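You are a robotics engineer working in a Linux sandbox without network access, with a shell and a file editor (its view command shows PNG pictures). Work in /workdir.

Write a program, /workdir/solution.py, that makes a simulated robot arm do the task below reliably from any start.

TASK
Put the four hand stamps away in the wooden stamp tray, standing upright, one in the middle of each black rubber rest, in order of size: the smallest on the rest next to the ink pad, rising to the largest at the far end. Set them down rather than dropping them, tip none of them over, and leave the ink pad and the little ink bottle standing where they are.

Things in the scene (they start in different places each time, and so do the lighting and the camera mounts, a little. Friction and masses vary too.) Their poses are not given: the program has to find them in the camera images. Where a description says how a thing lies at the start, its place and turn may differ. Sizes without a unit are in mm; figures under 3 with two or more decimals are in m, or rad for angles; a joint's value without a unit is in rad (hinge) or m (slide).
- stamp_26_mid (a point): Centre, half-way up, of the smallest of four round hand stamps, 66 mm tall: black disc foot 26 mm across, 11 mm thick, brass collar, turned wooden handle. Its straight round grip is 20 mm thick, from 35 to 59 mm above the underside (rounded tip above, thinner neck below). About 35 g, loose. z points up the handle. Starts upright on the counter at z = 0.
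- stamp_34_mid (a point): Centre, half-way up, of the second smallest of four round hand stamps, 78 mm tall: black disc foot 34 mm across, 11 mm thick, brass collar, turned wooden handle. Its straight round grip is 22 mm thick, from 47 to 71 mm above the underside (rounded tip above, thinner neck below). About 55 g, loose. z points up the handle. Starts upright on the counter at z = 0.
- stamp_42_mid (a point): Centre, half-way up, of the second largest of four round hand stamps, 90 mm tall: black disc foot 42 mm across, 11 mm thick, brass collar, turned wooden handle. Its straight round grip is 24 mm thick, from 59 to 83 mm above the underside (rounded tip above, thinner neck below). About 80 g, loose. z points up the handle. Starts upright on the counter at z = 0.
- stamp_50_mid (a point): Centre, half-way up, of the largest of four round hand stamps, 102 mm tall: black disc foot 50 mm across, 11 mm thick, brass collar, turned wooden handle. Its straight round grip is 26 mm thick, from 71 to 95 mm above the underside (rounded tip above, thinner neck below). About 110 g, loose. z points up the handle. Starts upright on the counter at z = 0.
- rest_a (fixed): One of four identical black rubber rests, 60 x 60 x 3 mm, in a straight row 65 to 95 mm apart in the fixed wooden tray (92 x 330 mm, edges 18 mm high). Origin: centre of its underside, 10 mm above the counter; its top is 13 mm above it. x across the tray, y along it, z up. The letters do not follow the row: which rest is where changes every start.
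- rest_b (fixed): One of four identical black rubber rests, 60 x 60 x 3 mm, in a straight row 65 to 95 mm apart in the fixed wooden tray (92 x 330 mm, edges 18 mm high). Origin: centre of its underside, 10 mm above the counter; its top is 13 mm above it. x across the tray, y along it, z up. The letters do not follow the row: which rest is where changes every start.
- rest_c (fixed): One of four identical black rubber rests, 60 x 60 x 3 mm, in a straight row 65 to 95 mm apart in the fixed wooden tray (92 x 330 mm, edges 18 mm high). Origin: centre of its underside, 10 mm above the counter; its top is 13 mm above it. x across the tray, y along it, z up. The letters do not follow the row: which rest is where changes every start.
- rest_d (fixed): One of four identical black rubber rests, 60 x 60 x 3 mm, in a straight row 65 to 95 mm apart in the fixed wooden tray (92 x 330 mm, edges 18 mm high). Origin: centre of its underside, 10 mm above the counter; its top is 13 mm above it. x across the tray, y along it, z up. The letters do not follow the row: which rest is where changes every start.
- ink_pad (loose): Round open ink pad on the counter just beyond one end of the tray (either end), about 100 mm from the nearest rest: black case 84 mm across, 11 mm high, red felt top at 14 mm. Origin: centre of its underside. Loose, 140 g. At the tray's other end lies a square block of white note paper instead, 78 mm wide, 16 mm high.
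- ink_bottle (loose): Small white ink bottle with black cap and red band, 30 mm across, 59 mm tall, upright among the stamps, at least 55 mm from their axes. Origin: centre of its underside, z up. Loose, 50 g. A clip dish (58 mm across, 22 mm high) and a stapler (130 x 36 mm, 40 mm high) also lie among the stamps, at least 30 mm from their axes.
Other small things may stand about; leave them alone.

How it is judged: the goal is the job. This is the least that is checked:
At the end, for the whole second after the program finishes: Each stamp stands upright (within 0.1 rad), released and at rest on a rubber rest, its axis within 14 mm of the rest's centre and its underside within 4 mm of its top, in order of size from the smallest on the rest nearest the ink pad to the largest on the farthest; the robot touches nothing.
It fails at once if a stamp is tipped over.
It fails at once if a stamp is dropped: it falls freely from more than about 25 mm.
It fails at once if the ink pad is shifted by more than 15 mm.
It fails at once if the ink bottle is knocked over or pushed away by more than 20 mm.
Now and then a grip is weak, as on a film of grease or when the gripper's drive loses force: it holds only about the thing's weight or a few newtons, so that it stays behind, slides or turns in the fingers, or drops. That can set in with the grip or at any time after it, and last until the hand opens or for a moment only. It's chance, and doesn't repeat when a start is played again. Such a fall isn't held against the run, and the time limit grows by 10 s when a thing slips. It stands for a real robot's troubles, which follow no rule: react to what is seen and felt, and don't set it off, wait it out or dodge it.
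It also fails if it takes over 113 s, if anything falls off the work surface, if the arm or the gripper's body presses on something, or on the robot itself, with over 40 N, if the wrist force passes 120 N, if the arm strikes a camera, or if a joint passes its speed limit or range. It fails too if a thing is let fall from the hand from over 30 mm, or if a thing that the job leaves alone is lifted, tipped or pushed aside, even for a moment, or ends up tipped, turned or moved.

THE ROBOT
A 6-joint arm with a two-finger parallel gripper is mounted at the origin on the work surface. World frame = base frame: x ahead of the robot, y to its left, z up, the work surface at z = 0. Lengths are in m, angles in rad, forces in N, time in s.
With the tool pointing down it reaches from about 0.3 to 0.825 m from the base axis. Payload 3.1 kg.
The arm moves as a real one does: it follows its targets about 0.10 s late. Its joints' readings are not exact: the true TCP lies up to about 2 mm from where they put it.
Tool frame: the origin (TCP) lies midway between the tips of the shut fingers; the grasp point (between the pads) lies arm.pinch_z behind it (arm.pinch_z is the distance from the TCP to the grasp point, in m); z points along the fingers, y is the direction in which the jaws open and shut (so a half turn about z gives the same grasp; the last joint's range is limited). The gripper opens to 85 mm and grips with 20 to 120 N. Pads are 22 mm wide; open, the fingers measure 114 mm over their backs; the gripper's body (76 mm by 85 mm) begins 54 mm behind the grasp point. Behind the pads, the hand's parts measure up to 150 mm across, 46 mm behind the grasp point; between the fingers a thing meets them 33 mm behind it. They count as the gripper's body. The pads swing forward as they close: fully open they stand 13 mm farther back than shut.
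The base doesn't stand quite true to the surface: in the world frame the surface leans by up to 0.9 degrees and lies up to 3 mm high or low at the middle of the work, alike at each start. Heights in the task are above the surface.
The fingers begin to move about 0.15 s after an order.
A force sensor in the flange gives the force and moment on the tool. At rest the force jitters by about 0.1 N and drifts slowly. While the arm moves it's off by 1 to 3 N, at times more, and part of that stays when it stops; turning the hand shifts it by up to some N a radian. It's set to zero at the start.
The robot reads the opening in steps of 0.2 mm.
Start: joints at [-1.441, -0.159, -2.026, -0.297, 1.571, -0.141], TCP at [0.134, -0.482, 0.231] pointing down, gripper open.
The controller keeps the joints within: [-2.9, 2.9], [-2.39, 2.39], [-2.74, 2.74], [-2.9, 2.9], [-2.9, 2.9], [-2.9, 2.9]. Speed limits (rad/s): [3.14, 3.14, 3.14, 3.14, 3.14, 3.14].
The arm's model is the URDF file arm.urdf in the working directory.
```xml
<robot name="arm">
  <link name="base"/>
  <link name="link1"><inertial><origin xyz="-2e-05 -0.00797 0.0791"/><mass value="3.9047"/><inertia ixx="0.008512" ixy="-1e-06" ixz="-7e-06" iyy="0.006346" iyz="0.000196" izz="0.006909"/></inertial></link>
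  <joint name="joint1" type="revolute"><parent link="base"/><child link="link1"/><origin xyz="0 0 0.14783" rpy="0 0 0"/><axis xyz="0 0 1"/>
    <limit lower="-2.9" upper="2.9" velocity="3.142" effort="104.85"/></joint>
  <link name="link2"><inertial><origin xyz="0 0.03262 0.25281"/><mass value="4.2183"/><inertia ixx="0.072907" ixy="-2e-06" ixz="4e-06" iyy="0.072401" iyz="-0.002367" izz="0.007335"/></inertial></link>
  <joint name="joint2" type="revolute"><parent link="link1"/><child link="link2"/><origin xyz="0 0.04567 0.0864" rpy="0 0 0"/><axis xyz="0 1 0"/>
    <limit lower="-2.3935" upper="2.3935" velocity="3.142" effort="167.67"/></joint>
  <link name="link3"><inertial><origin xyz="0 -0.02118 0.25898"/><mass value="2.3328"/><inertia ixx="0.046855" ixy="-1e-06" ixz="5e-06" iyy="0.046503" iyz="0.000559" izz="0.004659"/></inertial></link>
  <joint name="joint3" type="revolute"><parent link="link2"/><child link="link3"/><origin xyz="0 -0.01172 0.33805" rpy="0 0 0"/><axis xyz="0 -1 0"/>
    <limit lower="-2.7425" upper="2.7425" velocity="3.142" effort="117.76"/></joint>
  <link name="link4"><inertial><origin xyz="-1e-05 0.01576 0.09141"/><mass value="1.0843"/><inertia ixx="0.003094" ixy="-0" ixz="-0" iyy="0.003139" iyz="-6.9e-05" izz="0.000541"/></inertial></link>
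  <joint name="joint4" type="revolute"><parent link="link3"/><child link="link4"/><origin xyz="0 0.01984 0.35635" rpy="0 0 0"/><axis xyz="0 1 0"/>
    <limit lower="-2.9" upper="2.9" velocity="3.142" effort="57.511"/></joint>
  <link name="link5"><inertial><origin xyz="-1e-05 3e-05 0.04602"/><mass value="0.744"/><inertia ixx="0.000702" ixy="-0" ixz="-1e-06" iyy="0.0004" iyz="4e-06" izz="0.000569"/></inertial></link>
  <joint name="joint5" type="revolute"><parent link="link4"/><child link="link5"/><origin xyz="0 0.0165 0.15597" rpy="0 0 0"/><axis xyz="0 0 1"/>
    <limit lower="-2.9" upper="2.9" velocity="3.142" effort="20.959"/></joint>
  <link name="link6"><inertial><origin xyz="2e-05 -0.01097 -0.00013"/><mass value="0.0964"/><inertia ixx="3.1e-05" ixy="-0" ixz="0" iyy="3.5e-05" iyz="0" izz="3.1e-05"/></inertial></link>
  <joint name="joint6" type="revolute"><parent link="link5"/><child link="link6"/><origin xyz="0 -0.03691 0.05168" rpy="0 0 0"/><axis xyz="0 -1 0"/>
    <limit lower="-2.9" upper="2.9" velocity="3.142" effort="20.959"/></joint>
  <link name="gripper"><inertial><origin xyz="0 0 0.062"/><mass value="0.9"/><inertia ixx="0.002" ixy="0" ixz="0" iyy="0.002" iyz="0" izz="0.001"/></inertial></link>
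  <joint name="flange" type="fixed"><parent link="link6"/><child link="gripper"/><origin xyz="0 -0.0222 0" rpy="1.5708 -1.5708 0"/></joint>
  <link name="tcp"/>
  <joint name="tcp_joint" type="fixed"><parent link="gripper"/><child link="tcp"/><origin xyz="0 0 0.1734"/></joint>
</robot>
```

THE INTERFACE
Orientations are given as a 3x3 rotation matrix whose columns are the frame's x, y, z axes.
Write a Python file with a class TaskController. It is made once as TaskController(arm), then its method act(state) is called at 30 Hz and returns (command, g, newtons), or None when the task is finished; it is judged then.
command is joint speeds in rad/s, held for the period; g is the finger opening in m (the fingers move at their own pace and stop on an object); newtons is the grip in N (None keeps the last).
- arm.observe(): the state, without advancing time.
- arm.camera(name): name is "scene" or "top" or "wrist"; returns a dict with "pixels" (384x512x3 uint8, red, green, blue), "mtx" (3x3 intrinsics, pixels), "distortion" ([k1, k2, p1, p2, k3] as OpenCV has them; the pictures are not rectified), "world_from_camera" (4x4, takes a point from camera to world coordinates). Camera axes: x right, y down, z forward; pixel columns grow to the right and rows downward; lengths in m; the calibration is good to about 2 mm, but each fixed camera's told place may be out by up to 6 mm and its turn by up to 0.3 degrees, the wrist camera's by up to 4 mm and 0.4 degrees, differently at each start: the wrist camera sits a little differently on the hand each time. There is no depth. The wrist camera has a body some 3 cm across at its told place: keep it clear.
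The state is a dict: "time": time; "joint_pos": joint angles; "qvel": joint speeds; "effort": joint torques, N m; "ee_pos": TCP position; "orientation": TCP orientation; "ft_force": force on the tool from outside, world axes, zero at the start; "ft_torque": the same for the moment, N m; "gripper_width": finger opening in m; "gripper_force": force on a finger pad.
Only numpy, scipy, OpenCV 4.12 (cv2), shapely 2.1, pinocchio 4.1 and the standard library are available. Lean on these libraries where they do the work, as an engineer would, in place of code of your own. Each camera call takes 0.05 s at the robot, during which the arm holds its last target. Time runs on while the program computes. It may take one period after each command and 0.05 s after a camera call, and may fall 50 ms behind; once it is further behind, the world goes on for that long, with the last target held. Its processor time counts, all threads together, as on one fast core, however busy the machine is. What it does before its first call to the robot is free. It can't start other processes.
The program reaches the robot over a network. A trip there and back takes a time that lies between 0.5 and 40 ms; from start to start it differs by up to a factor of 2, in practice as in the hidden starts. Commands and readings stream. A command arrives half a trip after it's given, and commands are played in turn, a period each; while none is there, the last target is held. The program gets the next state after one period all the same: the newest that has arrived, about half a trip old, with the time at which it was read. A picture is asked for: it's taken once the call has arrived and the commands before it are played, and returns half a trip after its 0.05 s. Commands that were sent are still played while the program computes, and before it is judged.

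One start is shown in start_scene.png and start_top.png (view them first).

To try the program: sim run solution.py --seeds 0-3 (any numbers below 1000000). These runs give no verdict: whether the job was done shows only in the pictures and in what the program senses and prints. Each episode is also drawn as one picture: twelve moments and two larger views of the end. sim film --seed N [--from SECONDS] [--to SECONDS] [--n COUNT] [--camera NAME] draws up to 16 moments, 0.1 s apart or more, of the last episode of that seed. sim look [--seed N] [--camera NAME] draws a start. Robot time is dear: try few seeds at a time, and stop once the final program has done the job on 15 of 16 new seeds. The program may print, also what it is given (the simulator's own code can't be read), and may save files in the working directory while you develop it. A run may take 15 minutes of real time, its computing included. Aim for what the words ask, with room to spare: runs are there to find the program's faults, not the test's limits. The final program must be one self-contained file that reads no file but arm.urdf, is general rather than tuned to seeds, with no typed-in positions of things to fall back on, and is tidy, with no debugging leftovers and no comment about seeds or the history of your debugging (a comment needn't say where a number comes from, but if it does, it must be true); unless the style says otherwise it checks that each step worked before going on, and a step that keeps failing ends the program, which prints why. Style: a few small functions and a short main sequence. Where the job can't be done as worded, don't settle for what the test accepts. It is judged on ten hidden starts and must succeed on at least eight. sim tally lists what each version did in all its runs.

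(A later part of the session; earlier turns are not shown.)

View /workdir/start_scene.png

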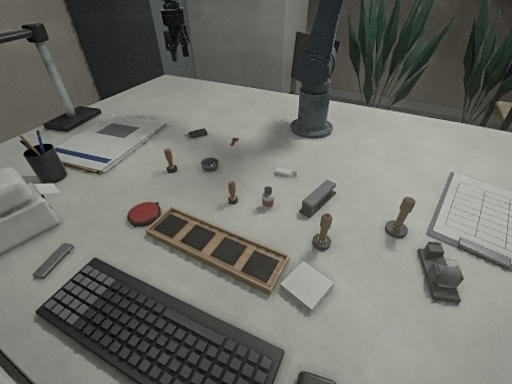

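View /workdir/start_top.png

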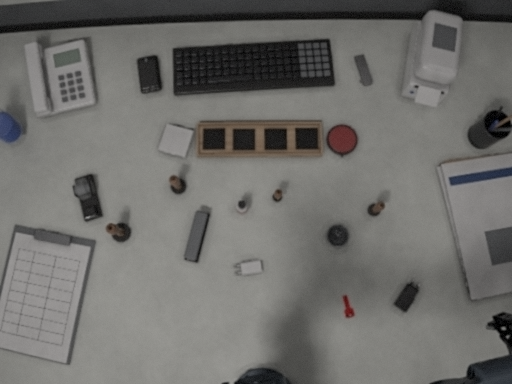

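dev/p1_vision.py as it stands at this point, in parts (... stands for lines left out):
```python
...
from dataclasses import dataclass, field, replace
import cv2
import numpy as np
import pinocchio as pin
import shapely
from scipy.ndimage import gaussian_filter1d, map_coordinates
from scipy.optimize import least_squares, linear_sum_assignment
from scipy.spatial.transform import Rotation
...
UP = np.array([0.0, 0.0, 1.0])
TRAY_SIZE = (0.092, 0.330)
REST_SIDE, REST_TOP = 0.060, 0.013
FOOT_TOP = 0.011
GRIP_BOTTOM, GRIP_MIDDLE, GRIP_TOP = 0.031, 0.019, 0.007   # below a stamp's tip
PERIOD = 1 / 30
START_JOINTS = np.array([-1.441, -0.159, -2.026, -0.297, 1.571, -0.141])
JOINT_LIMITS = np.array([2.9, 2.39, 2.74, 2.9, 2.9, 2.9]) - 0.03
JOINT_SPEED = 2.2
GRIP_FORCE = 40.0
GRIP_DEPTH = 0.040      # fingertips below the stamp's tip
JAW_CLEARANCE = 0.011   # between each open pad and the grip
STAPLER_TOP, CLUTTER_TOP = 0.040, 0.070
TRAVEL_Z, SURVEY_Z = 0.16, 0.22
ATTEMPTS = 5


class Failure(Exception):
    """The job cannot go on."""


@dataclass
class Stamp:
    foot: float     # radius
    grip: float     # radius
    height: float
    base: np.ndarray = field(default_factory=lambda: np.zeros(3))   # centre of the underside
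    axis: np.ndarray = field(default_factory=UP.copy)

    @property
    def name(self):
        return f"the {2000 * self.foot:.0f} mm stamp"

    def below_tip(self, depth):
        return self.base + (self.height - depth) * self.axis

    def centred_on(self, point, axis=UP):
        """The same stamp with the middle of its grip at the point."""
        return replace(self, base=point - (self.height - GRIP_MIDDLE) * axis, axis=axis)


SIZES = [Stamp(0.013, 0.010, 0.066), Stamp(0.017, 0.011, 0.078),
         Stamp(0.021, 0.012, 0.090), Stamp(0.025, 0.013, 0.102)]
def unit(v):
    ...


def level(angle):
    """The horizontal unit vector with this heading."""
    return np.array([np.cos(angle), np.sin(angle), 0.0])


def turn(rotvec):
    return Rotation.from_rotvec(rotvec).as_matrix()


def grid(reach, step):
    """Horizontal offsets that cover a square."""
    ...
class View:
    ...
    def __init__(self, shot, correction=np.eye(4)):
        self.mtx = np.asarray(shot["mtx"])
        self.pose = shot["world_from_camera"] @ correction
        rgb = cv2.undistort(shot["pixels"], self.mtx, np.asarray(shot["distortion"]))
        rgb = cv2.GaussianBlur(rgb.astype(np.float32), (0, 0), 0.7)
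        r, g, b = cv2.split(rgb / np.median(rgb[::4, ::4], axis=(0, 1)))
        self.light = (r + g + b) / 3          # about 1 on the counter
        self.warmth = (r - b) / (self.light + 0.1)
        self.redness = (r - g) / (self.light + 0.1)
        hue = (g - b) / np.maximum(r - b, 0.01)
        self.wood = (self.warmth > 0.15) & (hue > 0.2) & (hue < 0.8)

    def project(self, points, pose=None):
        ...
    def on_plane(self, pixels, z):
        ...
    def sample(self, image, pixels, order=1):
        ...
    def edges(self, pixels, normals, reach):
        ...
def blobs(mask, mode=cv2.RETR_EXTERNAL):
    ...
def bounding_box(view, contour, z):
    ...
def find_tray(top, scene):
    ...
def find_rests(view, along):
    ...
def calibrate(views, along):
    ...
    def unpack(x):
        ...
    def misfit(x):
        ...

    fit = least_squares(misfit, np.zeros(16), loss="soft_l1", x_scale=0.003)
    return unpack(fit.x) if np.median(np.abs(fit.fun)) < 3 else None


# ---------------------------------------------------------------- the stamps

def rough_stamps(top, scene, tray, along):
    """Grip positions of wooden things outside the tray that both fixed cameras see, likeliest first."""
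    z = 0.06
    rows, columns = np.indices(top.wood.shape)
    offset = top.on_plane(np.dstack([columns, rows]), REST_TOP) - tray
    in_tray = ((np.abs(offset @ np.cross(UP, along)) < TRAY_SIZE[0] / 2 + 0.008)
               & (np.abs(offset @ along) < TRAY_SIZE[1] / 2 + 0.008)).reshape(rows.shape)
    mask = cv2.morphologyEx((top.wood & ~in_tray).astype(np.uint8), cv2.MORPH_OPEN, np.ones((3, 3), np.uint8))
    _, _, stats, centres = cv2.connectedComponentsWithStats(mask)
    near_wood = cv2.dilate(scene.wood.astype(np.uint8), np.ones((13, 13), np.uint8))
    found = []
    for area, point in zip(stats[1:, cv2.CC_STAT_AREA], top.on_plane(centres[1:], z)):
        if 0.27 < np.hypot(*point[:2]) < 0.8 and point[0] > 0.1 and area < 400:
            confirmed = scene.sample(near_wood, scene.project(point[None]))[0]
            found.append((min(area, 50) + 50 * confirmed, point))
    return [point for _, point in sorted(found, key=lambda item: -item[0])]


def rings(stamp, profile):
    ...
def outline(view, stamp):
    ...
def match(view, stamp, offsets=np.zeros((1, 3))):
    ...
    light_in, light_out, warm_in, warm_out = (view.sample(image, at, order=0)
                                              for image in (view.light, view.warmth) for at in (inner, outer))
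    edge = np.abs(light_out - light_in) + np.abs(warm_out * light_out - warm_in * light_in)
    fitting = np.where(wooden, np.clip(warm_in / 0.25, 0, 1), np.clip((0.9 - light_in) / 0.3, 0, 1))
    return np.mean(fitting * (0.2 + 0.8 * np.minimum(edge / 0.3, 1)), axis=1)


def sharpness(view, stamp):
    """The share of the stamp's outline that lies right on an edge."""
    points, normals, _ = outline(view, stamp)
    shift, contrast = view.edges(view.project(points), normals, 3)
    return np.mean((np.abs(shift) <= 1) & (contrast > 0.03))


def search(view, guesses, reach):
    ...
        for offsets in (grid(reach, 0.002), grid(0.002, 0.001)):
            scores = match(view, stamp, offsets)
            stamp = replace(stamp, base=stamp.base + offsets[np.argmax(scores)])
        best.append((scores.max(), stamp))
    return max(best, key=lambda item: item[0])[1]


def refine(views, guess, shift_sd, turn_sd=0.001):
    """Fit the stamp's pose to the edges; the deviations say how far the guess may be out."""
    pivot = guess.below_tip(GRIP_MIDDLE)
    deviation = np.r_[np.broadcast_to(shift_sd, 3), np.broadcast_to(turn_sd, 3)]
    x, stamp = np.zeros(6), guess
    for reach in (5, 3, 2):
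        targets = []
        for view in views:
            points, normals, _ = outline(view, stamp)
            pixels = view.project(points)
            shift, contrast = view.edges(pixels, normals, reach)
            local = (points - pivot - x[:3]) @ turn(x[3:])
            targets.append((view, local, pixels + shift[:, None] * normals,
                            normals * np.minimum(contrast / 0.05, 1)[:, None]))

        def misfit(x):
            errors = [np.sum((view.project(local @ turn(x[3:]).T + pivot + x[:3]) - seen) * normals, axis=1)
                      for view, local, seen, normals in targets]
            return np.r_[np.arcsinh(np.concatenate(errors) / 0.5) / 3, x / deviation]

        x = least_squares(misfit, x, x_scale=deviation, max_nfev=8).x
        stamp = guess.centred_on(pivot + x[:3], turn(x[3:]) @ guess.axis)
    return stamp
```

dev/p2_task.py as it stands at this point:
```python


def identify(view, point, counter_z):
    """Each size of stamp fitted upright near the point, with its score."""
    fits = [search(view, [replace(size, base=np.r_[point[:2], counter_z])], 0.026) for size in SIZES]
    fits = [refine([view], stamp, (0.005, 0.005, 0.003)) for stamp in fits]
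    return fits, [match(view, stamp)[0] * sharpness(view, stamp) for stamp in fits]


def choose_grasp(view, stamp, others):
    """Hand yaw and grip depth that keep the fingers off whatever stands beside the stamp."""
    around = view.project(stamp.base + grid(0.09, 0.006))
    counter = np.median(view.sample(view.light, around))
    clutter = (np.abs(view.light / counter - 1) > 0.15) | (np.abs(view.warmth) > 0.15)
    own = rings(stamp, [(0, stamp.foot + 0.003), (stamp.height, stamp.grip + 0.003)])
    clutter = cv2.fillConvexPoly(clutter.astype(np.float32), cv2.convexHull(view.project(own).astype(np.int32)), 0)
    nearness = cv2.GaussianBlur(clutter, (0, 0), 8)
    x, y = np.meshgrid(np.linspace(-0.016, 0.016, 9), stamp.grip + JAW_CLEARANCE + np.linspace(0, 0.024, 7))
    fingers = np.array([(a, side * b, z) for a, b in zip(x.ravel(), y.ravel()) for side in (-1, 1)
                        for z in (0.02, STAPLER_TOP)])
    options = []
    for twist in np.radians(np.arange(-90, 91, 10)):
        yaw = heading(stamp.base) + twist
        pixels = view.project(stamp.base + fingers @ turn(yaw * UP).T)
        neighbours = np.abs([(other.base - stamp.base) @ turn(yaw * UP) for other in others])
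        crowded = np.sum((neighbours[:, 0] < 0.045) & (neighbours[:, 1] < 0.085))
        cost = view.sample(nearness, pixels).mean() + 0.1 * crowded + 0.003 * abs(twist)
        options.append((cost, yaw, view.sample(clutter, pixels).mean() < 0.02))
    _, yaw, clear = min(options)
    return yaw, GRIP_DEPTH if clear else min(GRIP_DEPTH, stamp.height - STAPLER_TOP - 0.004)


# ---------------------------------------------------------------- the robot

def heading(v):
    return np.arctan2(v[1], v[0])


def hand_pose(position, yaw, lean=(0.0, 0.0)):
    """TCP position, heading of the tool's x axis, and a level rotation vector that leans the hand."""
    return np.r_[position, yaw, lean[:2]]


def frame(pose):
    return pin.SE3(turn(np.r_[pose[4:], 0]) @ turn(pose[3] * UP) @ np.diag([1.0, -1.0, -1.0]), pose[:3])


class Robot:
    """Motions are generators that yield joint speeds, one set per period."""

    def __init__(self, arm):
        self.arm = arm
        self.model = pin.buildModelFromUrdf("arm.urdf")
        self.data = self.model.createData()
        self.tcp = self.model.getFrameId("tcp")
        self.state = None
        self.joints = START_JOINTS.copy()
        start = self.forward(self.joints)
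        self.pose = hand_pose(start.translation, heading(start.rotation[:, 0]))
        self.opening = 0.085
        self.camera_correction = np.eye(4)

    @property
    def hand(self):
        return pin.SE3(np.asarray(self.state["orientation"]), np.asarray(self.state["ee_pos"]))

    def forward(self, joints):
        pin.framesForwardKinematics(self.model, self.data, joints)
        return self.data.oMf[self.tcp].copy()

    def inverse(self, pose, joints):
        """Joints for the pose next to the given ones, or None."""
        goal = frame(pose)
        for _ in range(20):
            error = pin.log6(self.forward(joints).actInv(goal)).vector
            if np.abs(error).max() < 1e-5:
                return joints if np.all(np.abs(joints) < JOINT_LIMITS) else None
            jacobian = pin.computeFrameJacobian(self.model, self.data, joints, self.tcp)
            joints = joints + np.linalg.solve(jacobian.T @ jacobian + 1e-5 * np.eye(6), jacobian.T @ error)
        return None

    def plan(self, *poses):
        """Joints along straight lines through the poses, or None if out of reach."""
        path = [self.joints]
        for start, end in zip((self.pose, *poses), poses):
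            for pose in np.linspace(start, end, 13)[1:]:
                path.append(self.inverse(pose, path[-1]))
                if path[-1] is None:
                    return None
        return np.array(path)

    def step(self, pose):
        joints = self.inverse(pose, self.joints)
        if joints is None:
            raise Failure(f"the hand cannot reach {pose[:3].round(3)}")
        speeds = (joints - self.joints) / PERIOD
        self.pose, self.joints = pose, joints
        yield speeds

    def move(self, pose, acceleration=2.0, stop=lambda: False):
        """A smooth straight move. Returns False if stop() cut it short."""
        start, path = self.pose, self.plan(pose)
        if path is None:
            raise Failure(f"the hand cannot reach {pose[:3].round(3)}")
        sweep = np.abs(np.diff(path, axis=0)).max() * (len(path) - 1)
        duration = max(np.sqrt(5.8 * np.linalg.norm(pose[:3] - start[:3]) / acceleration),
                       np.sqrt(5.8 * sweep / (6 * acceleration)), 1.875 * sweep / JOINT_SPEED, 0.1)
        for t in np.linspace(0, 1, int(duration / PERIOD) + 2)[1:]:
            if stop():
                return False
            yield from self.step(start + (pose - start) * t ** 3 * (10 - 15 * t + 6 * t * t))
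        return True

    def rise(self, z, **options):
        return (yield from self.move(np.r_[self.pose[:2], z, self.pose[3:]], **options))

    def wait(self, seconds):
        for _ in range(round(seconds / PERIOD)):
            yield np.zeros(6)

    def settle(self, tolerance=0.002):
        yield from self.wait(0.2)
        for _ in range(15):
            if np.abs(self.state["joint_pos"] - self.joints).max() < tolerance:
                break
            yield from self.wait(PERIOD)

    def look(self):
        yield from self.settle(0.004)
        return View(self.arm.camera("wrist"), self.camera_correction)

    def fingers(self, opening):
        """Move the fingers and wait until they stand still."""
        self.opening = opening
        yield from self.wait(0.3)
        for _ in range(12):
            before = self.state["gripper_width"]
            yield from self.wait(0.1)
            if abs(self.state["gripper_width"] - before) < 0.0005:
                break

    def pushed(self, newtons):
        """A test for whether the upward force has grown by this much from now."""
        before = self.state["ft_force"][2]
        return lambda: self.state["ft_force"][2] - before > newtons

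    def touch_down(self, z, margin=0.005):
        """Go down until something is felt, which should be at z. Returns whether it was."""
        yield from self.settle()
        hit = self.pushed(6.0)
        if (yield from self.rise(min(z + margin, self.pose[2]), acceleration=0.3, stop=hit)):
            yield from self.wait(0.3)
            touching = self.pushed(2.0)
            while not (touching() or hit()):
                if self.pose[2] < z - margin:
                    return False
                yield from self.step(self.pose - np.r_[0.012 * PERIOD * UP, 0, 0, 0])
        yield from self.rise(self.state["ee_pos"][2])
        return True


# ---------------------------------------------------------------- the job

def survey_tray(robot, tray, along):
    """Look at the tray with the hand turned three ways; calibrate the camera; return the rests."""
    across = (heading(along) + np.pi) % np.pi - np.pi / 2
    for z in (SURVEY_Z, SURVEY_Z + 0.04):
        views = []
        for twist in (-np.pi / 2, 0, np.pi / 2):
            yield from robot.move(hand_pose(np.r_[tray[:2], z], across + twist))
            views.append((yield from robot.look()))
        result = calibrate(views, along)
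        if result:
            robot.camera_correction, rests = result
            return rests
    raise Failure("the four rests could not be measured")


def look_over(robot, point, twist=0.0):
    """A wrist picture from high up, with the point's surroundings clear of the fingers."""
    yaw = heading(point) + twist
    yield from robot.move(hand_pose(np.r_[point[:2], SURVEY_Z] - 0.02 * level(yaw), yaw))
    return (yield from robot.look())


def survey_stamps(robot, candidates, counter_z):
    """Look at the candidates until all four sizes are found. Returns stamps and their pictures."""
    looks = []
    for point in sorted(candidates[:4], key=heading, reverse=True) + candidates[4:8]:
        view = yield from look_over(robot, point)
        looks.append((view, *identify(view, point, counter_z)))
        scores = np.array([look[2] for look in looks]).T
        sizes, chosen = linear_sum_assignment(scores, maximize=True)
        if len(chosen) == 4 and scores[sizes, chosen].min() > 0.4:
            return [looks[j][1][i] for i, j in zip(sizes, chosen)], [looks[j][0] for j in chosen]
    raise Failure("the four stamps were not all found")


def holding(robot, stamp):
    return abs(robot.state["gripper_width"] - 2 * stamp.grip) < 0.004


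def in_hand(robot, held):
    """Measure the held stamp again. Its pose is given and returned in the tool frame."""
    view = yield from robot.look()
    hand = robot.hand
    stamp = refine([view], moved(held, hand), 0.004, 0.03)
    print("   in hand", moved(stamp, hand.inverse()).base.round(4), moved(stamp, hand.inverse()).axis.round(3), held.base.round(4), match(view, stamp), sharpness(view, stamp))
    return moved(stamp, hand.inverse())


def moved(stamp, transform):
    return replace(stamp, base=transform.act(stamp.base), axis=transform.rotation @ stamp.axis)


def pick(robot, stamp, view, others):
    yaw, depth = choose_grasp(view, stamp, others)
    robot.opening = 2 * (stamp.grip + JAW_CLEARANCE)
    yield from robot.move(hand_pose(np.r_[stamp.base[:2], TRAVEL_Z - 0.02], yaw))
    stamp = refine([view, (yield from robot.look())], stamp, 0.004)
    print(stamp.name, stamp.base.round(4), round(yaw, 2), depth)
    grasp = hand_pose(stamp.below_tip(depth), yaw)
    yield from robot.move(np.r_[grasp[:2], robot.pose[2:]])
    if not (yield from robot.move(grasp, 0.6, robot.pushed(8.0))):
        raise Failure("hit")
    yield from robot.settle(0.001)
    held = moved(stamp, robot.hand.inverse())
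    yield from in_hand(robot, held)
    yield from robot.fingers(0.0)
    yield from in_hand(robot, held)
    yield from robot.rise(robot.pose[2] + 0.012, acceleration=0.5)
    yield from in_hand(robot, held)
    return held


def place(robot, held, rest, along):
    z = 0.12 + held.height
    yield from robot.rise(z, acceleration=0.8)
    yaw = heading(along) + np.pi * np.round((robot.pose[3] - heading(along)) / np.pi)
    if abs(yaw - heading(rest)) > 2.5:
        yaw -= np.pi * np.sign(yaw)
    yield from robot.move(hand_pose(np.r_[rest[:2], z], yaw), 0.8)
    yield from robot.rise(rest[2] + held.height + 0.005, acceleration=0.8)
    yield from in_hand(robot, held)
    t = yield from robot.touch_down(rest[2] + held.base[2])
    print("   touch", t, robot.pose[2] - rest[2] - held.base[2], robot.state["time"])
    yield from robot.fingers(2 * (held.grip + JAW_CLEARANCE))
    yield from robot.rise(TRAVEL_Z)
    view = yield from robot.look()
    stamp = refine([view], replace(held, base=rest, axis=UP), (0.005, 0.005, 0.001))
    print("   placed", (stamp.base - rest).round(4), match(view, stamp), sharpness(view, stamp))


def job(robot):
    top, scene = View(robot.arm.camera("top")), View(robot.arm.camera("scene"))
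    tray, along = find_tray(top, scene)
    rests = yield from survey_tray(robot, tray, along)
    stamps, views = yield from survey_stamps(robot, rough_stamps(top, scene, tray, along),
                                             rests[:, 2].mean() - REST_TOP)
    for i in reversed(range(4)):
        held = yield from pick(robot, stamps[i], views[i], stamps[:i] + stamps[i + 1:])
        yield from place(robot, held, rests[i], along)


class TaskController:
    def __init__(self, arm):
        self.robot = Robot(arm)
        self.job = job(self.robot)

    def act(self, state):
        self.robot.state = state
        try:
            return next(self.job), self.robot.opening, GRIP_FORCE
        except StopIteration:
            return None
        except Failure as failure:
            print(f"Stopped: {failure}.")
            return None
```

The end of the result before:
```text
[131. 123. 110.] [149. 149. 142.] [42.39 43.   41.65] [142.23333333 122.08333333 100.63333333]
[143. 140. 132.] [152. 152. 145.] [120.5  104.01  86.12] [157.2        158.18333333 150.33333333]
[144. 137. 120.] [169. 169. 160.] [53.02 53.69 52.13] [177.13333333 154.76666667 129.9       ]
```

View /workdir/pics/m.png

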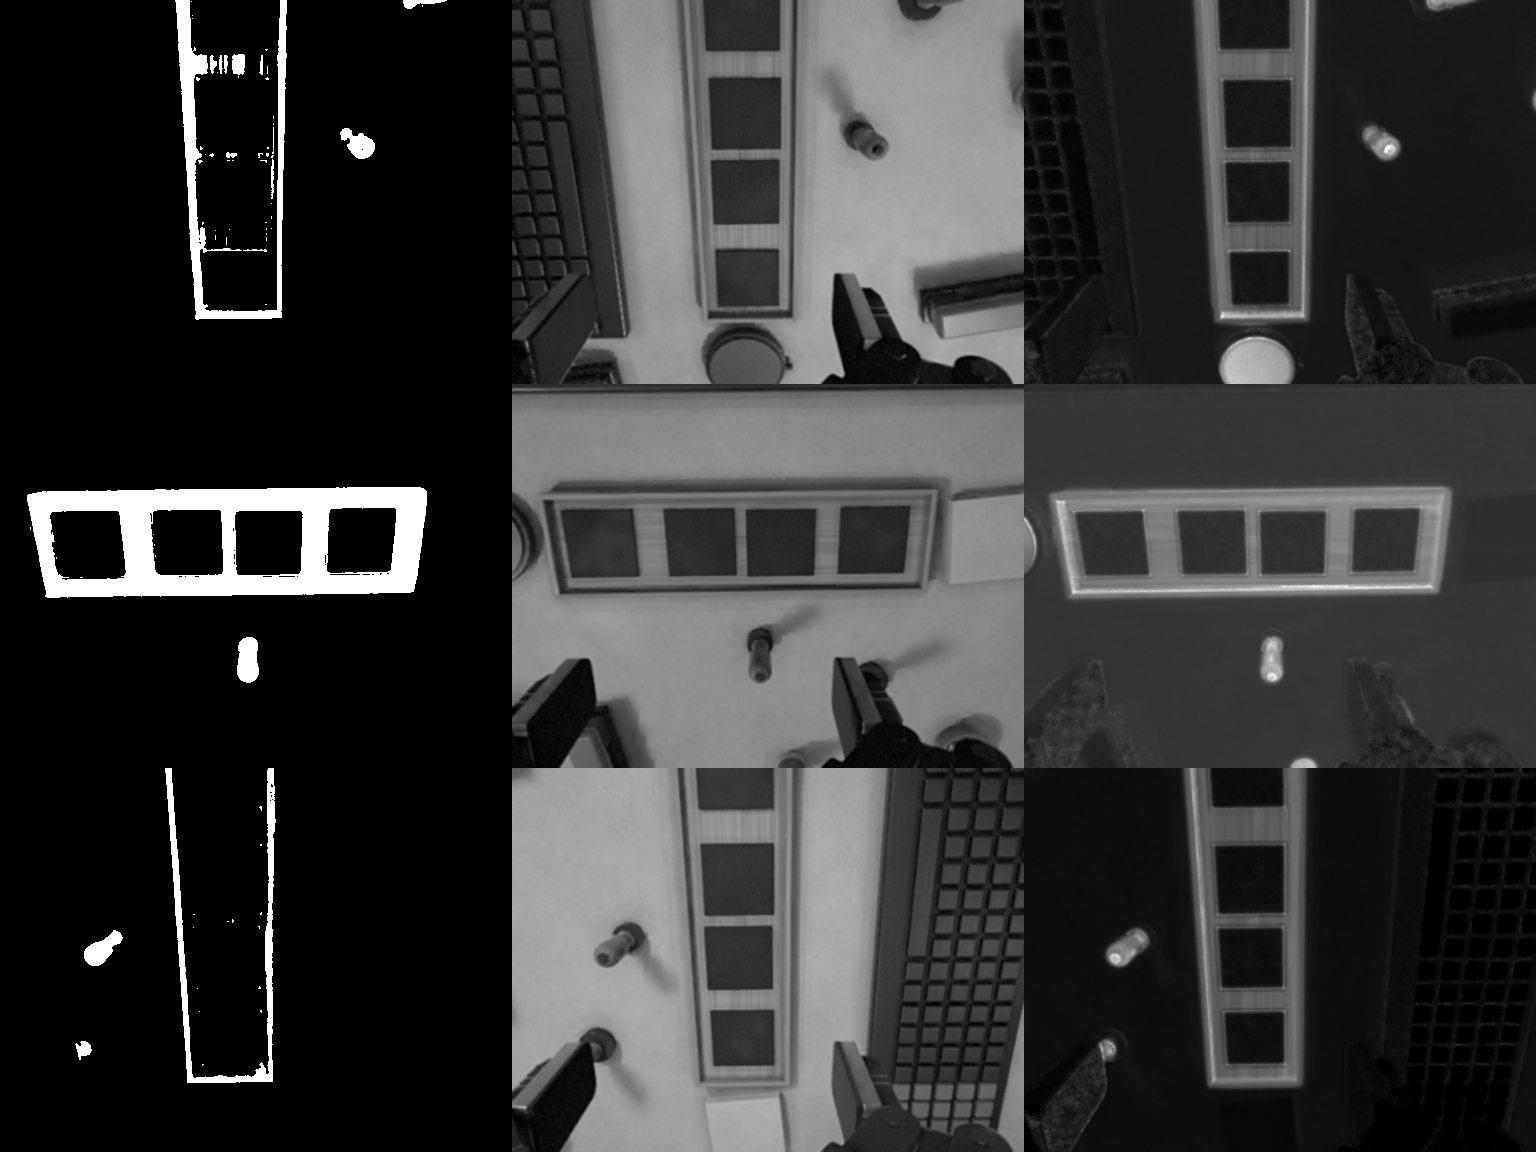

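```bash
cd /workdir; python - <<'E'
s=open('dev/p1_vision.py').read()
s=s.replace('''        r, g, b = cv2.split(rgb / np.median(rgb[::4, ::4], axis=(0, 1)))
''','''        colours = rgb[::4, ::4].reshape(-1, 3)
        light = colours.mean(axis=1)
        bright = light > np.median(light)
        counter = np.median(colours[bright] / light[bright, None], axis=0) * np.percentile(light, 60)
        r, g, b = cv2.split(rgb / counter.astype(np.float32))
''')
s=s.replace('''TRAVEL_Z, SURVEY_Z = 0.16, 0.22
ATTEMPTS = 5
''','''TRAVEL_Z, SURVEY_Z = 0.15, 0.22
CENTRED = 0.005         # how far a stamp may stand from the middle of its rest
RECOGNISED = 0.3        # least score of a stamp that is really there
ATTEMPTS = 7
''')
s=s.replace('''

@dataclass''','''

class Mishap(Exception):
    """A step went wrong; the stamp has to be looked for and taken again."""


@dataclass''')
s=s.replace('''    def below_tip(self, depth):
        return self.base + (self.height - depth) * self.axis
''','''    @property
    def upright(self):
        return self.axis[2] > 0.9

    @property
    def middle(self):
        """The middle of the grip."""
        return self.below_tip(GRIP_MIDDLE)

    def below_tip(self, depth):
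        return self.base + (self.height - depth) * self.axis

    def standing(self, point):
        return replace(self, base=np.array(point), axis=UP)

    def lying(self, point, angle):
        """On its side, the grip over a point of the counter and the tip heading this way."""
        slope = np.arctan2(self.foot - self.grip, self.height - GRIP_TOP - FOOT_TOP)
        above = self.grip + (GRIP_MIDDLE - GRIP_TOP) * slope
        return self.centred_on(point + above * UP, np.cos(slope) * level(angle) - np.sin(slope) * UP)

    def moved(self, transform):
        return replace(self, base=transform.act(self.base), axis=transform.rotation @ self.axis)
''')
s=s.replace("def centred_on(self, point, axis=UP)","def centred_on(self, point, axis)")
s=s.replace("pivot = guess.below_tip(GRIP_MIDDLE)","pivot = guess.middle")
s=s.replace('''def turn(rotvec)''','''def heading(v):
    return np.arctan2(v[1], v[0])


def nearest_turn(angle, wanted):
    """The angle plus as many half turns as bring it nearest to the wanted one."""
    return angle + np.pi * np.round((wanted - angle) / np.pi)


def turn(rotvec)''')
a=s.index('def sharpness');b=s.index('def refine')
s=s[:a]+'''def score(view, stamp):
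    """The match, scaled by the share of the outline that lies right on an edge."""
    points, normals, _ = outline(view, stamp)
    shift, contrast = view.edges(view.project(points), normals, 3)
    return match(view, stamp)[0] * np.mean((np.abs(shift) <= 1) & (contrast > 0.03))


def search(view, stamp, offsets):
    """The stamp shifted by the offset that matches best."""
    return replace(stamp, base=stamp.base + offsets[np.argmax(match(view, stamp, offsets))])


'''+s[b:]
a=s.index('    z = 0.06\n');
s=s.replace('def rough_stamps(top, scene, tray, along):','def rough_stamps(top, scene, tray, along, z):').replace('    z = 0.06\n','')
s=s.replace('''"""Grip positions of wooden things outside the tray that both fixed cameras see, likeliest first."""''','''"""Where the fixed cameras see small wooden things outside the tray, likeliest first."""''')
open('dev/p1_vision.py','w').write(s)

t=open('dev/p2_task.py').read()
grasp=t[t.index('def choose_grasp'):t.index('# ---------------------------------------------------------------- the robot')]
robot=t[t.index('def hand_pose'):t.index('    def touch_down')]
ctrl=t[t.index('class TaskController'):]
robot=robot.replace('''

class Robot''','''

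def pose_to_put(held, goal, yaw):
    """The hand pose that brings a stamp, given in the tool frame, into the goal's pose."""
    axis = frame(hand_pose(np.zeros(3), yaw)).rotation @ held.axis
    lean = Rotation.align_vectors([goal.axis], [axis])[0].as_rotvec()
    return hand_pose(goal.base - frame(hand_pose(np.zeros(3), yaw, lean)).act(held.base), yaw, lean)


def at_height(pose, z):
    return np.r_[pose[:2], z, pose[3:]]


class Robot''').replace("self.move(np.r_[self.pose[:2], z, self.pose[3:]], **options)","self.move(at_height(self.pose, z), acceleration, stop)").replace("def rise(self, z, **options)","def to_height(self, z, acceleration=0.8, stop=lambda: False)")
a=robot.index('    def plan');b=robot.index('    def step')
robot=robot[:a]+robot[b:]
a=robot.index('    def inverse');b=robot.index('        duration = max')
robot=robot[:a]+'''    def inverse(self, pose, joints):
        """The joints for the pose that lie next to the given ones."""
        goal = frame(pose)
        for _ in range(20):
            error = pin.log6(self.forward(joints).actInv(goal)).vector
            if np.abs(error).max() < 1e-5 and np.all(np.abs(joints) < JOINT_LIMITS):
                return joints
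            jacobian = pin.computeFrameJacobian(self.model, self.data, joints, self.tcp)
            joints = joints + np.linalg.solve(jacobian.T @ jacobian + 1e-5 * np.eye(6), jacobian.T @ error)
        raise Failure(f"the hand cannot reach {pose[:3].round(3)}")

    def step(self, pose):
        before = self.joints
        self.pose, self.joints = pose, self.inverse(pose, before)
        yield (self.joints - before) / PERIOD

    def move(self, pose, acceleration=2.0, stop=lambda: False):
        """A smooth straight move. Returns False if stop() cut it short."""
        start, path = self.pose, [self.joints]
        for via in np.linspace(start, pose, 13)[1:]:
            path.append(self.inverse(via, path[-1]))
        sweep = np.abs(np.diff(path, axis=0)).max() * (len(path) - 1)
'''+robot[b:]
robot+='''    def touch_down(self, z, above=0.004, below=0.008):
        """Go down until something is felt, which should be near z, or to the limit below z."""
        yield from self.settle(0.004)
        hit = self.pushed(6.0)
        yield from self.to_height(min(z + above, self.pose[2]), 0.3, hit)
        yield from self.wait(0.2)
        touching = self.pushed(2.0)
        while self.pose[2] > z - below:
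            if touching() or hit():
                yield from self.to_height(self.state["ee_pos"][2] + 0.0005)
                break
            yield from self.step(at_height(self.pose, self.pose[2] - 0.01 * PERIOD))


'''
new='''

def identify(view, point):
    """Each size of stamp fitted upright near the point, and their scores."""
    fits = [search(view, size.standing(point), grid(0.026, 0.0015)) for size in SIZES]
    fits = [refine([view], stamp, (0.005, 0.005, 0.003)) for stamp in fits]
    return fits, [score(view, stamp) for stamp in fits]


def find_anywhere(view, stamp, point, others):
    """The stamp, standing or lying anywhere in the picture around a point of the counter, or None."""
    offsets = grid(0.15, 0.003)
    guesses = [stamp.standing(point), stamp.standing(point + REST_TOP * UP)]
    guesses += [stamp.lying(point, angle) for angle in np.radians(np.arange(0, 360, 10))]
    found = []
    for guess in guesses:
        grips = guess.middle + offsets
        plausible = view.sample(view.wood, view.project(grips), order=0) > 0
        plausible &= view.sample(view.light, view.project(guess.base + offsets), order=0) < 1
        for other in others:
            plausible &= np.linalg.norm(view.project(grips) - view.project(other.middle), axis=1) > 20
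        if plausible.any():
            guess = search(view, search(view, guess, offsets[plausible]), grid(0.003, 0.001))
            found.append((match(view, guess)[0], guess))
    best = [refine([view], guess, 0.006, 0.001 if guess.upright else 0.1)
            for _, guess in sorted(found, key=lambda item: -item[0])[:6]]
    return max((fit for fit in best if score(view, fit) > RECOGNISED), key=lambda fit: score(view, fit), default=None)


def find_standing(views, stamp):
    """The stamp measured again about where it should stand, or None if it is not there."""
    fit = refine(views, search(views[-1], stamp, grid(0.006, 0.001)), (0.004, 0.004, 0.002))
    return fit if score(views[-1], fit) > RECOGNISED else None


def find_in_hand(view, hand, held):
    """The held stamp's pose in the tool frame; it is changed only if it has slid or turned."""
    offsets = np.array([(x, 0, z) for x in np.arange(-0.008, 0.009, 0.001) for z in np.arange(-0.004, 0.036, 0.001)])
    guesses = [held.centred_on(held.middle, turn([0, angle, 0]) @ held.axis) for angle in np.arange(-0.4, 0.41, 0.1)]
    fits = [search(view, guess.moved(hand), offsets @ hand.rotation.T) for guess in guesses]
    best = refine([view], max(fits, key=lambda fit: match(view, fit)[0]), 0.003, 0.05)
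    unmoved = refine([view], held.moved(hand), 0.001, 0.01)
    shifted = np.linalg.norm(best.base - held.moved(hand).base) > 0.004
    return best.moved(hand.inverse()) if shifted and score(view, best) > 1.2 * score(view, unmoved) else held


'''+grasp+'''def find_clearing(top, z):
    """The point of the counter with most room to lean the hand to the left and right of it."""
    light = cv2.GaussianBlur(top.light, (0, 0), 1)
    plain = np.hypot(*np.gradient(light)) + np.hypot(*np.gradient(top.warmth * light)) < 0.025
    room = cv2.distanceTransform(plain.astype(np.uint8), cv2.DIST_L2, 5) * top.pose[2, 3] / top.mtx[0, 0]

    def least_room(point):
        aside = np.linspace(-0.16, 0.16, 9)
        line = point + np.outer(aside, level(heading(point) + np.pi / 2))
        return np.min(top.sample(room, top.project(line)) + 0.2 * np.abs(aside))

    return max((radius * level(angle) + z * UP for radius in np.arange(0.35, 0.61, 0.02)
                for angle in np.arange(-0.9, 0.91, 0.05)), key=least_room)


# ---------------------------------------------------------------- the robot

'''+robot+'''# ---------------------------------------------------------------- the job

@dataclass
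class Desk:
    """What is known of the scene. The lists run from the smallest stamp to the largest."""
    top: View
    tray: np.ndarray
    along: np.ndarray
    rests: np.ndarray = None
    stamps: list = None
    views: list = None      # of each stamp, a picture that shows it and its surroundings

    @property
    def counter_z(self):
        return self.rests[:, 2].mean() - REST_TOP

    def others(self, i):
        return self.stamps[:i] + self.stamps[i + 1:]

    def on_counter(self, point):
        return np.r_[point[:2], self.counter_z]

    def in_place(self, i):
        stamp = self.stamps[i]
        return stamp.upright and np.linalg.norm((stamp.base - self.rests[i])[:2]) < CENTRED


def look_over(robot, point, twist=0.0):
    """A wrist picture from high up, with the point's surroundings clear of the fingers."""
    yaw = heading(point) + twist
    yield from robot.move(hand_pose(np.r_[point[:2], SURVEY_Z] - 0.02 * level(yaw), yaw))
    return (yield from robot.look())


def survey_tray(robot, desk):
    """Look at the tray with the hand turned three ways, to measure the rests and the camera."""
    across = nearest_turn(heading(desk.along) + np.pi / 2, heading(desk.tray))
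    for z in (SURVEY_Z, SURVEY_Z + 0.04):
        views = []
        for twist in (-np.pi / 2, 0, np.pi / 2):
            yield from robot.move(hand_pose(np.r_[desk.tray[:2], z], across + twist))
            views.append((yield from robot.look()))
        if result := calibrate(views, desk.along):
            robot.camera_correction, desk.rests = result
            return
    raise Failure("the four rests could not be measured")


def survey_stamps(robot, desk, candidates):
    """Look at the candidates until a stamp of each size has been found."""
    views, fits, scores = [], [], []
    for point in sorted(candidates[:4], key=heading, reverse=True) + candidates[4:8]:
        views.append((yield from look_over(robot, point)))
        sizes, ratings = identify(views[-1], desk.on_counter(point))
        fits.append(sizes)
        scores.append(ratings)
        table = np.transpose(scores)
        rows, looks = linear_sum_assignment(table, maximize=True)
        if len(looks) == 4 and table[rows, looks].min() > RECOGNISED:
            desk.stamps = [fits[j][i] for i, j in enumerate(looks)]
            desk.views = [views[j] for j in looks]
            return
    raise Failure("the four stamps were not all found")


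def look_for(robot, desk, i, point):
    """Look for the stamp around the point and confirm it from a second side. Returns success."""
    view = yield from look_over(robot, point)
    for twist in (1.0, -1.0, 0.0):
        stamp = find_anywhere(view, desk.stamps[i], desk.on_counter(point), desk.others(i))
        if stamp is None:
            return False
        point = (stamp.base + stamp.middle) / 2
        first, view = view, (yield from look_over(robot, point, twist))
        stamp = refine([first, view], search(view, stamp, grid(0.004, 0.001)), 0.008, 0.001 if stamp.upright else 0.1)
        if min(score(first, stamp), score(view, stamp)) > RECOGNISED:
            desk.stamps[i], desk.views[i] = stamp, view
            return True
    return False


def find_again(robot, desk, i, point):
    """Find a stamp that went astray: near the point, or else wherever the fixed cameras suggest."""
    robot.opening = 0.085
    if (yield from look_for(robot, desk, i, point)):
        return
    yield from robot.move(hand_pose([0.2, -0.4, SURVEY_Z], -1.1))
    yield from robot.settle(0.004)
    top, scene = View(robot.arm.camera("top")), View(robot.arm.camera("scene"))
    strays = [point for point in rough_stamps(top, scene, desk.tray, desk.along, 0.03)
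              if all(np.linalg.norm((point - other.base)[:2]) > 0.04 for other in desk.others(i))]
    for point in strays[:2] + [desk.rests[:2].mean(axis=0), desk.rests[2:].mean(axis=0)]:
        if (yield from look_for(robot, desk, i, point)):
            return
    raise Failure(f"{desk.stamps[i].name} is nowhere to be seen")


def lost(robot, stamp):
    return abs(robot.state["gripper_width"] - 2 * stamp.grip) > 0.005


def grasp(robot, stamp):
    """Shut the fingers on the stamp. Returns its pose in the tool frame."""
    yield from robot.settle(0.001)
    held = stamp.moved(robot.hand.inverse())
    yield from robot.fingers(0.0)
    if lost(robot, stamp):
        raise Mishap("the fingers did not shut on the grip")
    return held.centred_on(held.middle * [1, 0, 1], unit(held.axis * [1, 0, 1]))


def release(robot, stamp):
    yield from robot.fingers(2 * (stamp.grip + JAW_CLEARANCE))
    yield from robot.to_height(max(TRAVEL_Z, robot.pose[2]), 1.0)


def pick_standing(robot, desk, i):
    """Take an upright stamp from above, and try the grip with a short lift."""
    stamp = desk.stamps[i]
    yaw, depth = choose_grasp(desk.views[i], stamp, desk.others(i))
    robot.opening = 2 * (stamp.grip + JAW_CLEARANCE)
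    yield from robot.move(hand_pose(np.r_[stamp.base[:2], TRAVEL_Z], yaw))
    stamp = find_standing([desk.views[i], (yield from robot.look())], stamp)
    if stamp is None:
        raise Mishap("it is no longer where it stood")
    pose = hand_pose(stamp.below_tip(depth), yaw)
    yield from robot.move(at_height(pose, TRAVEL_Z))
    if not (yield from robot.move(pose, 0.6, robot.pushed(8.0))):
        yield from robot.to_height(TRAVEL_Z)
        raise Mishap("the fingers met something on the way down")
    held = yield from grasp(robot, stamp)
    yield from robot.to_height(pose[2] + 0.012, 0.5)
    hanging = find_in_hand((yield from robot.look()), robot.hand, held)
    if lost(robot, stamp) or hanging is not held:
        slid = max(hanging.base[2] - held.base[2], 0)
        yield from robot.touch_down(pose[2] + slid, below=0.004)
        raise Mishap("it slipped in the trial lift")
    return held


def pick_lying(robot, stamp, yaw, lean=0.0):
    """Take a lying stamp by its grip, the fingertips just clear of what it lies on."""
    robot.opening = 2 * (stamp.grip + JAW_CLEARANCE)
    pose = hand_pose(stamp.middle, yaw, lean * unit(np.cross(UP, stamp.axis)))
    yield from robot.move(at_height(pose, TRAVEL_Z))
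    yield from robot.to_height(pose[2] + 0.05)
    yield from robot.touch_down(pose[2] - stamp.grip + 0.011 * np.sin(lean), above=0.006)
    yield from robot.to_height(robot.pose[2] + 0.004)
    return (yield from grasp(robot, stamp))


def carry(robot, desk, i, pose):
    """Carry the stamp to above the pose, high enough even if it should hang by its tip."""
    stamp = desk.stamps[i]
    way = shapely.LineString([robot.pose[:2], pose[:2]])
    tops = [other.below_tip(0)[2] for other in desk.others(i) if way.distance(shapely.Point(other.base[:2])) < 0.09]
    z = max([CLUTTER_TOP, *tops]) + stamp.height
    for via in (at_height(robot.pose, z), at_height(pose, z), at_height(pose, min(z, pose[2] + GRIP_DEPTH))):
        if not (yield from robot.move(via, 0.8, lambda: lost(robot, stamp))):
            raise Mishap("it slipped out of the fingers")


def set_on_rest(robot, desk, i, held):
    """Set the stamp down by touch, the jaws across the tray, and see how it stands."""
    rest = desk.rests[i]
    goal = held.standing(rest)
    wanted = np.clip(robot.pose[3], heading(rest) - 1.0, heading(rest) + 1.0)
    yaw = nearest_turn(heading(desk.along), wanted)
    yield from carry(robot, desk, i, pose_to_put(held, goal, yaw))
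    held = find_in_hand((yield from robot.look()), robot.hand, held)
    if lost(robot, held):
        raise Mishap("it slipped out of the fingers")
    pose = pose_to_put(held, goal, yaw)
    yield from robot.move(at_height(pose, robot.pose[2]), 0.5)
    yield from robot.touch_down(pose[2])
    yield from release(robot, held)
    desk.views[i] = yield from robot.look()
    desk.stamps[i] = find_standing([desk.views[i]], goal) or goal.lying(rest, 0)
    if not desk.in_place(i):
        raise Mishap("it does not stand in the middle of its rest")


def stand_up(robot, desk, i):
    """One step towards standing a fallen stamp up.

    First it is laid in a clearing, crosswise to the arm. From there it is taken with the hand
    leaning one way and stood up by leaning the hand the other way.
    """
    stamp, clearing = desk.stamps[i], find_clearing(desk.top, desk.counter_z)
    crosswise = heading(clearing) + np.pi / 2
    if np.linalg.norm(stamp.middle - clearing) < 0.05 and abs(stamp.axis @ level(crosswise)) > 0.9:
        yaw = nearest_turn(heading(stamp.axis), crosswise - np.pi * (stamp.axis @ level(crosswise) > 0))
        held = yield from pick_lying(robot, stamp, yaw, np.pi / 4)
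        goal = stamp.standing(clearing)
    else:
        yaw = nearest_turn(heading(stamp.axis), heading(stamp.middle))
        held = yield from pick_lying(robot, stamp, yaw)
        swing = nearest_turn(crosswise, np.clip(yaw, crosswise - np.pi, crosswise)) - yaw
        goal, yaw = stamp.lying(clearing, heading(stamp.axis) + swing), yaw + swing
    pose = pose_to_put(held, goal, yaw)
    yield from carry(robot, desk, i, pose)
    yield from robot.touch_down(pose[2], above=0.008, below=0.01)
    yield from release(robot, held)
    yield from find_again(robot, desk, i, clearing)


def put_away(robot, desk, i):
    for _ in range(ATTEMPTS):
        if desk.in_place(i):
            return
        try:
            if desk.stamps[i].upright:
                held = yield from pick_standing(robot, desk, i)
                yield from set_on_rest(robot, desk, i, held)
            else:
                yield from stand_up(robot, desk, i)
        except Mishap as mishap:
            print(f"{robot.state['time']:.1f} s, {desk.stamps[i].name}: {mishap}.")
            point = robot.hand.translation.copy()
            yield from release(robot, desk.stamps[i])
            yield from find_again(robot, desk, i, point)
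    if not desk.in_place(i):
        raise Failure(f"{desk.stamps[i].name} could not be put away in {ATTEMPTS} attempts")


def inspect(robot, desk):
    """Look over the whole tray, and find again any stamp that has left its rest."""
    robot.opening = 0.085
    view = yield from look_over(robot, desk.tray)
    for i, stamp in enumerate(desk.stamps):
        desk.stamps[i] = find_standing([view], stamp) or stamp.lying(stamp.base, 0)
        if not desk.in_place(i):
            yield from find_again(robot, desk, i, desk.rests[i])
    return all(desk.in_place(i) for i in range(4))


def job(robot):
    top, scene = View(robot.arm.camera("top")), View(robot.arm.camera("scene"))
    desk = Desk(top, *find_tray(top, scene))
    yield from survey_tray(robot, desk)
    yield from survey_stamps(robot, desk, rough_stamps(top, scene, desk.tray, desk.along, 0.06))
    for _ in range(2):
        for i in reversed(range(4)):      # tallest first, so that the hand passes over the rest
            yield from put_away(robot, desk, i)
        if (yield from inspect(robot, desk)):
            print("All four stamps stand on their rests.")
            return
    raise Failure("the stamps do not stay on their rests")


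'''+ctrl
open('solution.py','w').write(s+new)
E
cat >> dev/p3_log.py <<'E'
_fih, _fs, _id, _cg, _fa, _cal = find_in_hand, find_standing, identify, choose_grasp, find_anywhere, calibrate
_mm = lambda v: (np.asarray(v) * 1000).round(1)
def find_in_hand(view, hand, held):
    r = _fih(view, hand, held)
    if r is not held: print('  INHAND', held.name, _mm(held.base), '->', _mm(r.base), r.axis.round(2), '%.2f' % score(view, r.moved(hand)))
    return r
_L = []
def find_standing(views, stamp):
    r = _fs(views, stamp)
    _L.append('%s%.0f:' % ('PG'[len(views) - 1], stamp.foot * 2000) + ('None' if r is None else '%.1f/%.2f' % (1000 * np.linalg.norm((r.base - stamp.base)[:2]), score(views[-1], r))))
    return r
def identify(view, point):
    r = _id(view, point); _L.append('id' + str((np.sort(r[1])[::-1][:2] * 100).astype(int))); return r
def choose_grasp(*a):
    r = _cg(*a)
    if r[1] < 0.04: _L.append('shallow')
    return r
def find_anywhere(view, *a):
    r = _fa(view, *a); print('  anywhere', r and (_mm(r.base), r.axis.round(2), round(score(view, r), 2))); return r
_TC2 = TaskController
class TaskController(_TC2):
    def act(s, st):
        r = super().act(st)
        if r is None:
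            print(' '.join(_L))
            f = [x['gripper_force'] for x, p, g in s.tr if g == 0 and 0.018 < x['gripper_width'] < 0.027]
            print('weak force samples', int(np.sum(np.array(f) < 30)))
        return r
E
cat > dev/go.sh <<'E'
cd /workdir; cat solution.py dev/p3_log.py $2 > dev/run.py; sim run dev/run.py --seeds $1 | grep -v -e 'printed:' | sed 's/peaks (forces.*limit)//'
E
sh dev/go.sh 0-3
```

```text
seed 0: ran (80.71 s, 2.61 s of it while the program computed)
  : {'wrist_N': 6.18, 'joint_speed': 0.68}
      INHAND the 34 mm stamp [-0.   0.  38.3] -> [ 1.4  0.6 46.6] [-0.01 -0.01 -1.  ] 0.62
    38.3 s, the 34 mm stamp: it slipped in the trial lift.
      anywhere (array([ 540.9, -100.5,   -4. ]), array([-0., -0.,  1.]), np.float64(0.8))
      INHAND the 26 mm stamp [-0.   0.  26.3] -> [-2.2 -0.2 31.2] [-0.07  0.02 -1.  ] 0.49
    59.1 s, the 26 mm stamp: it slipped in the trial lift.
      anywhere (array([580.4,   8.3,  -3.4]), array([ 0., -0.,  1.]), np.float64(0.75))
      anywhere (array([673.2, 148. ,  11.2]), array([ 0., -0.,  1.]), np.float64(0.57))
    All four stamps stand on their rests.
    log data/r_218327059.pkl t=79.2
    id[79 31] id[75 22] id[78 36] id[78 50] G50:0.3/0.82 P50:0.7/0.54 G42:0.7/0.84 P42:0.5/0.59 G34:0.7/0.86 G34:0.4/0.85 P34:0.2/0.52 G26:0.8/0.92 G26:0.4/0.87 P26:0.2/0.46 P26:6.1/0.48 P34:2.7/0.49 P42:1.6/0.51 P50:2.6/0.61
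    weak force samples 62
seed 1: ran (56.63 s, 0.23 s of it while the program computed)
  : {'wrist_N': 10.78, 'joint_speed': 0.68}
    All four stamps stand on their rests.
    log data/r_218292385.pkl t=55.2
    id[72 26] id[68 46] id[67 16] id[77 36] G50:0.4/0.84 P50:0.6/0.46 G42:0.6/0.78 P42:1.1/0.42 G34:0.3/0.73 P34:0.9/0.45 G26:0.6/0.76 P26:0.8/0.44 P26:0.5/0.39 P34:1.0/0.69 P42:0.6/0.46 P50:1.6/0.43
    weak force samples 188
seed 2: ran (59.98 s, 0.38 s of it while the program computed)
  : {'wrist_N': 7.76, 'joint_speed': 0.69}
    All four stamps stand on their rests.
    log data/r_218293834.pkl t=58.5
    id[94 36] id[96 41] id[92 47] id[87 21] G50:1.1/0.95 P50:0.2/0.66 G42:1.0/0.60 P42:1.0/0.47 G34:1.3/0.83 P34:0.9/0.41 G26:0.3/0.87 P26:0.4/0.41 P26:4.7/0.42 P34:2.4/0.49 P42:2.6/0.60 P50:0.8/0.49
    weak force samples 6
seed 3: ran (65.61 s, 1.21 s of it while the program computed)
  : {'wrist_N': 9.28, 'joint_speed': 0.69}
      INHAND the 34 mm stamp [ 0.1  0.  38.2] -> [ 0.5  0.4 33.7] [ 0.02  0.01 -1.  ] 0.52
    56.7 s, the 26 mm stamp: it does not stand in the middle of its rest.
      anywhere (array([ 589.7, -246.1,   12.2]), array([-0., -0.,  1.]), np.float64(0.6))
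      anywhere (array([671.7, -17.9,  15.3]), array([-0., -0.,  1.]), np.float64(0.49))
    All four stamps stand on their rests.
    log data/r_218299992.pkl t=64.2
    id[86 12] id[77 39] id[81 42] id[65 39] G50:0.8/0.89 P50:0.9/0.75 G42:1.1/0.73 P42:0.7/0.59 G34:0.8/0.70 P34:0.5/0.39 G26:0.8/0.77 P26:None P26:0.3/0.57 P34:0.8/0.63 P42:1.7/0.49 P50:5.5/0.44
    weak force samples 2
seed 0 drawn, picture: /workdir/pics/film_10_0.png
seed 1 drawn, picture: /workdir/pics/film_10_1.png
seed 2 drawn, picture: /workdir/pics/film_10_2.png
seed 3 drawn, picture: /workdir/pics/film_10_3.png
4 run
```

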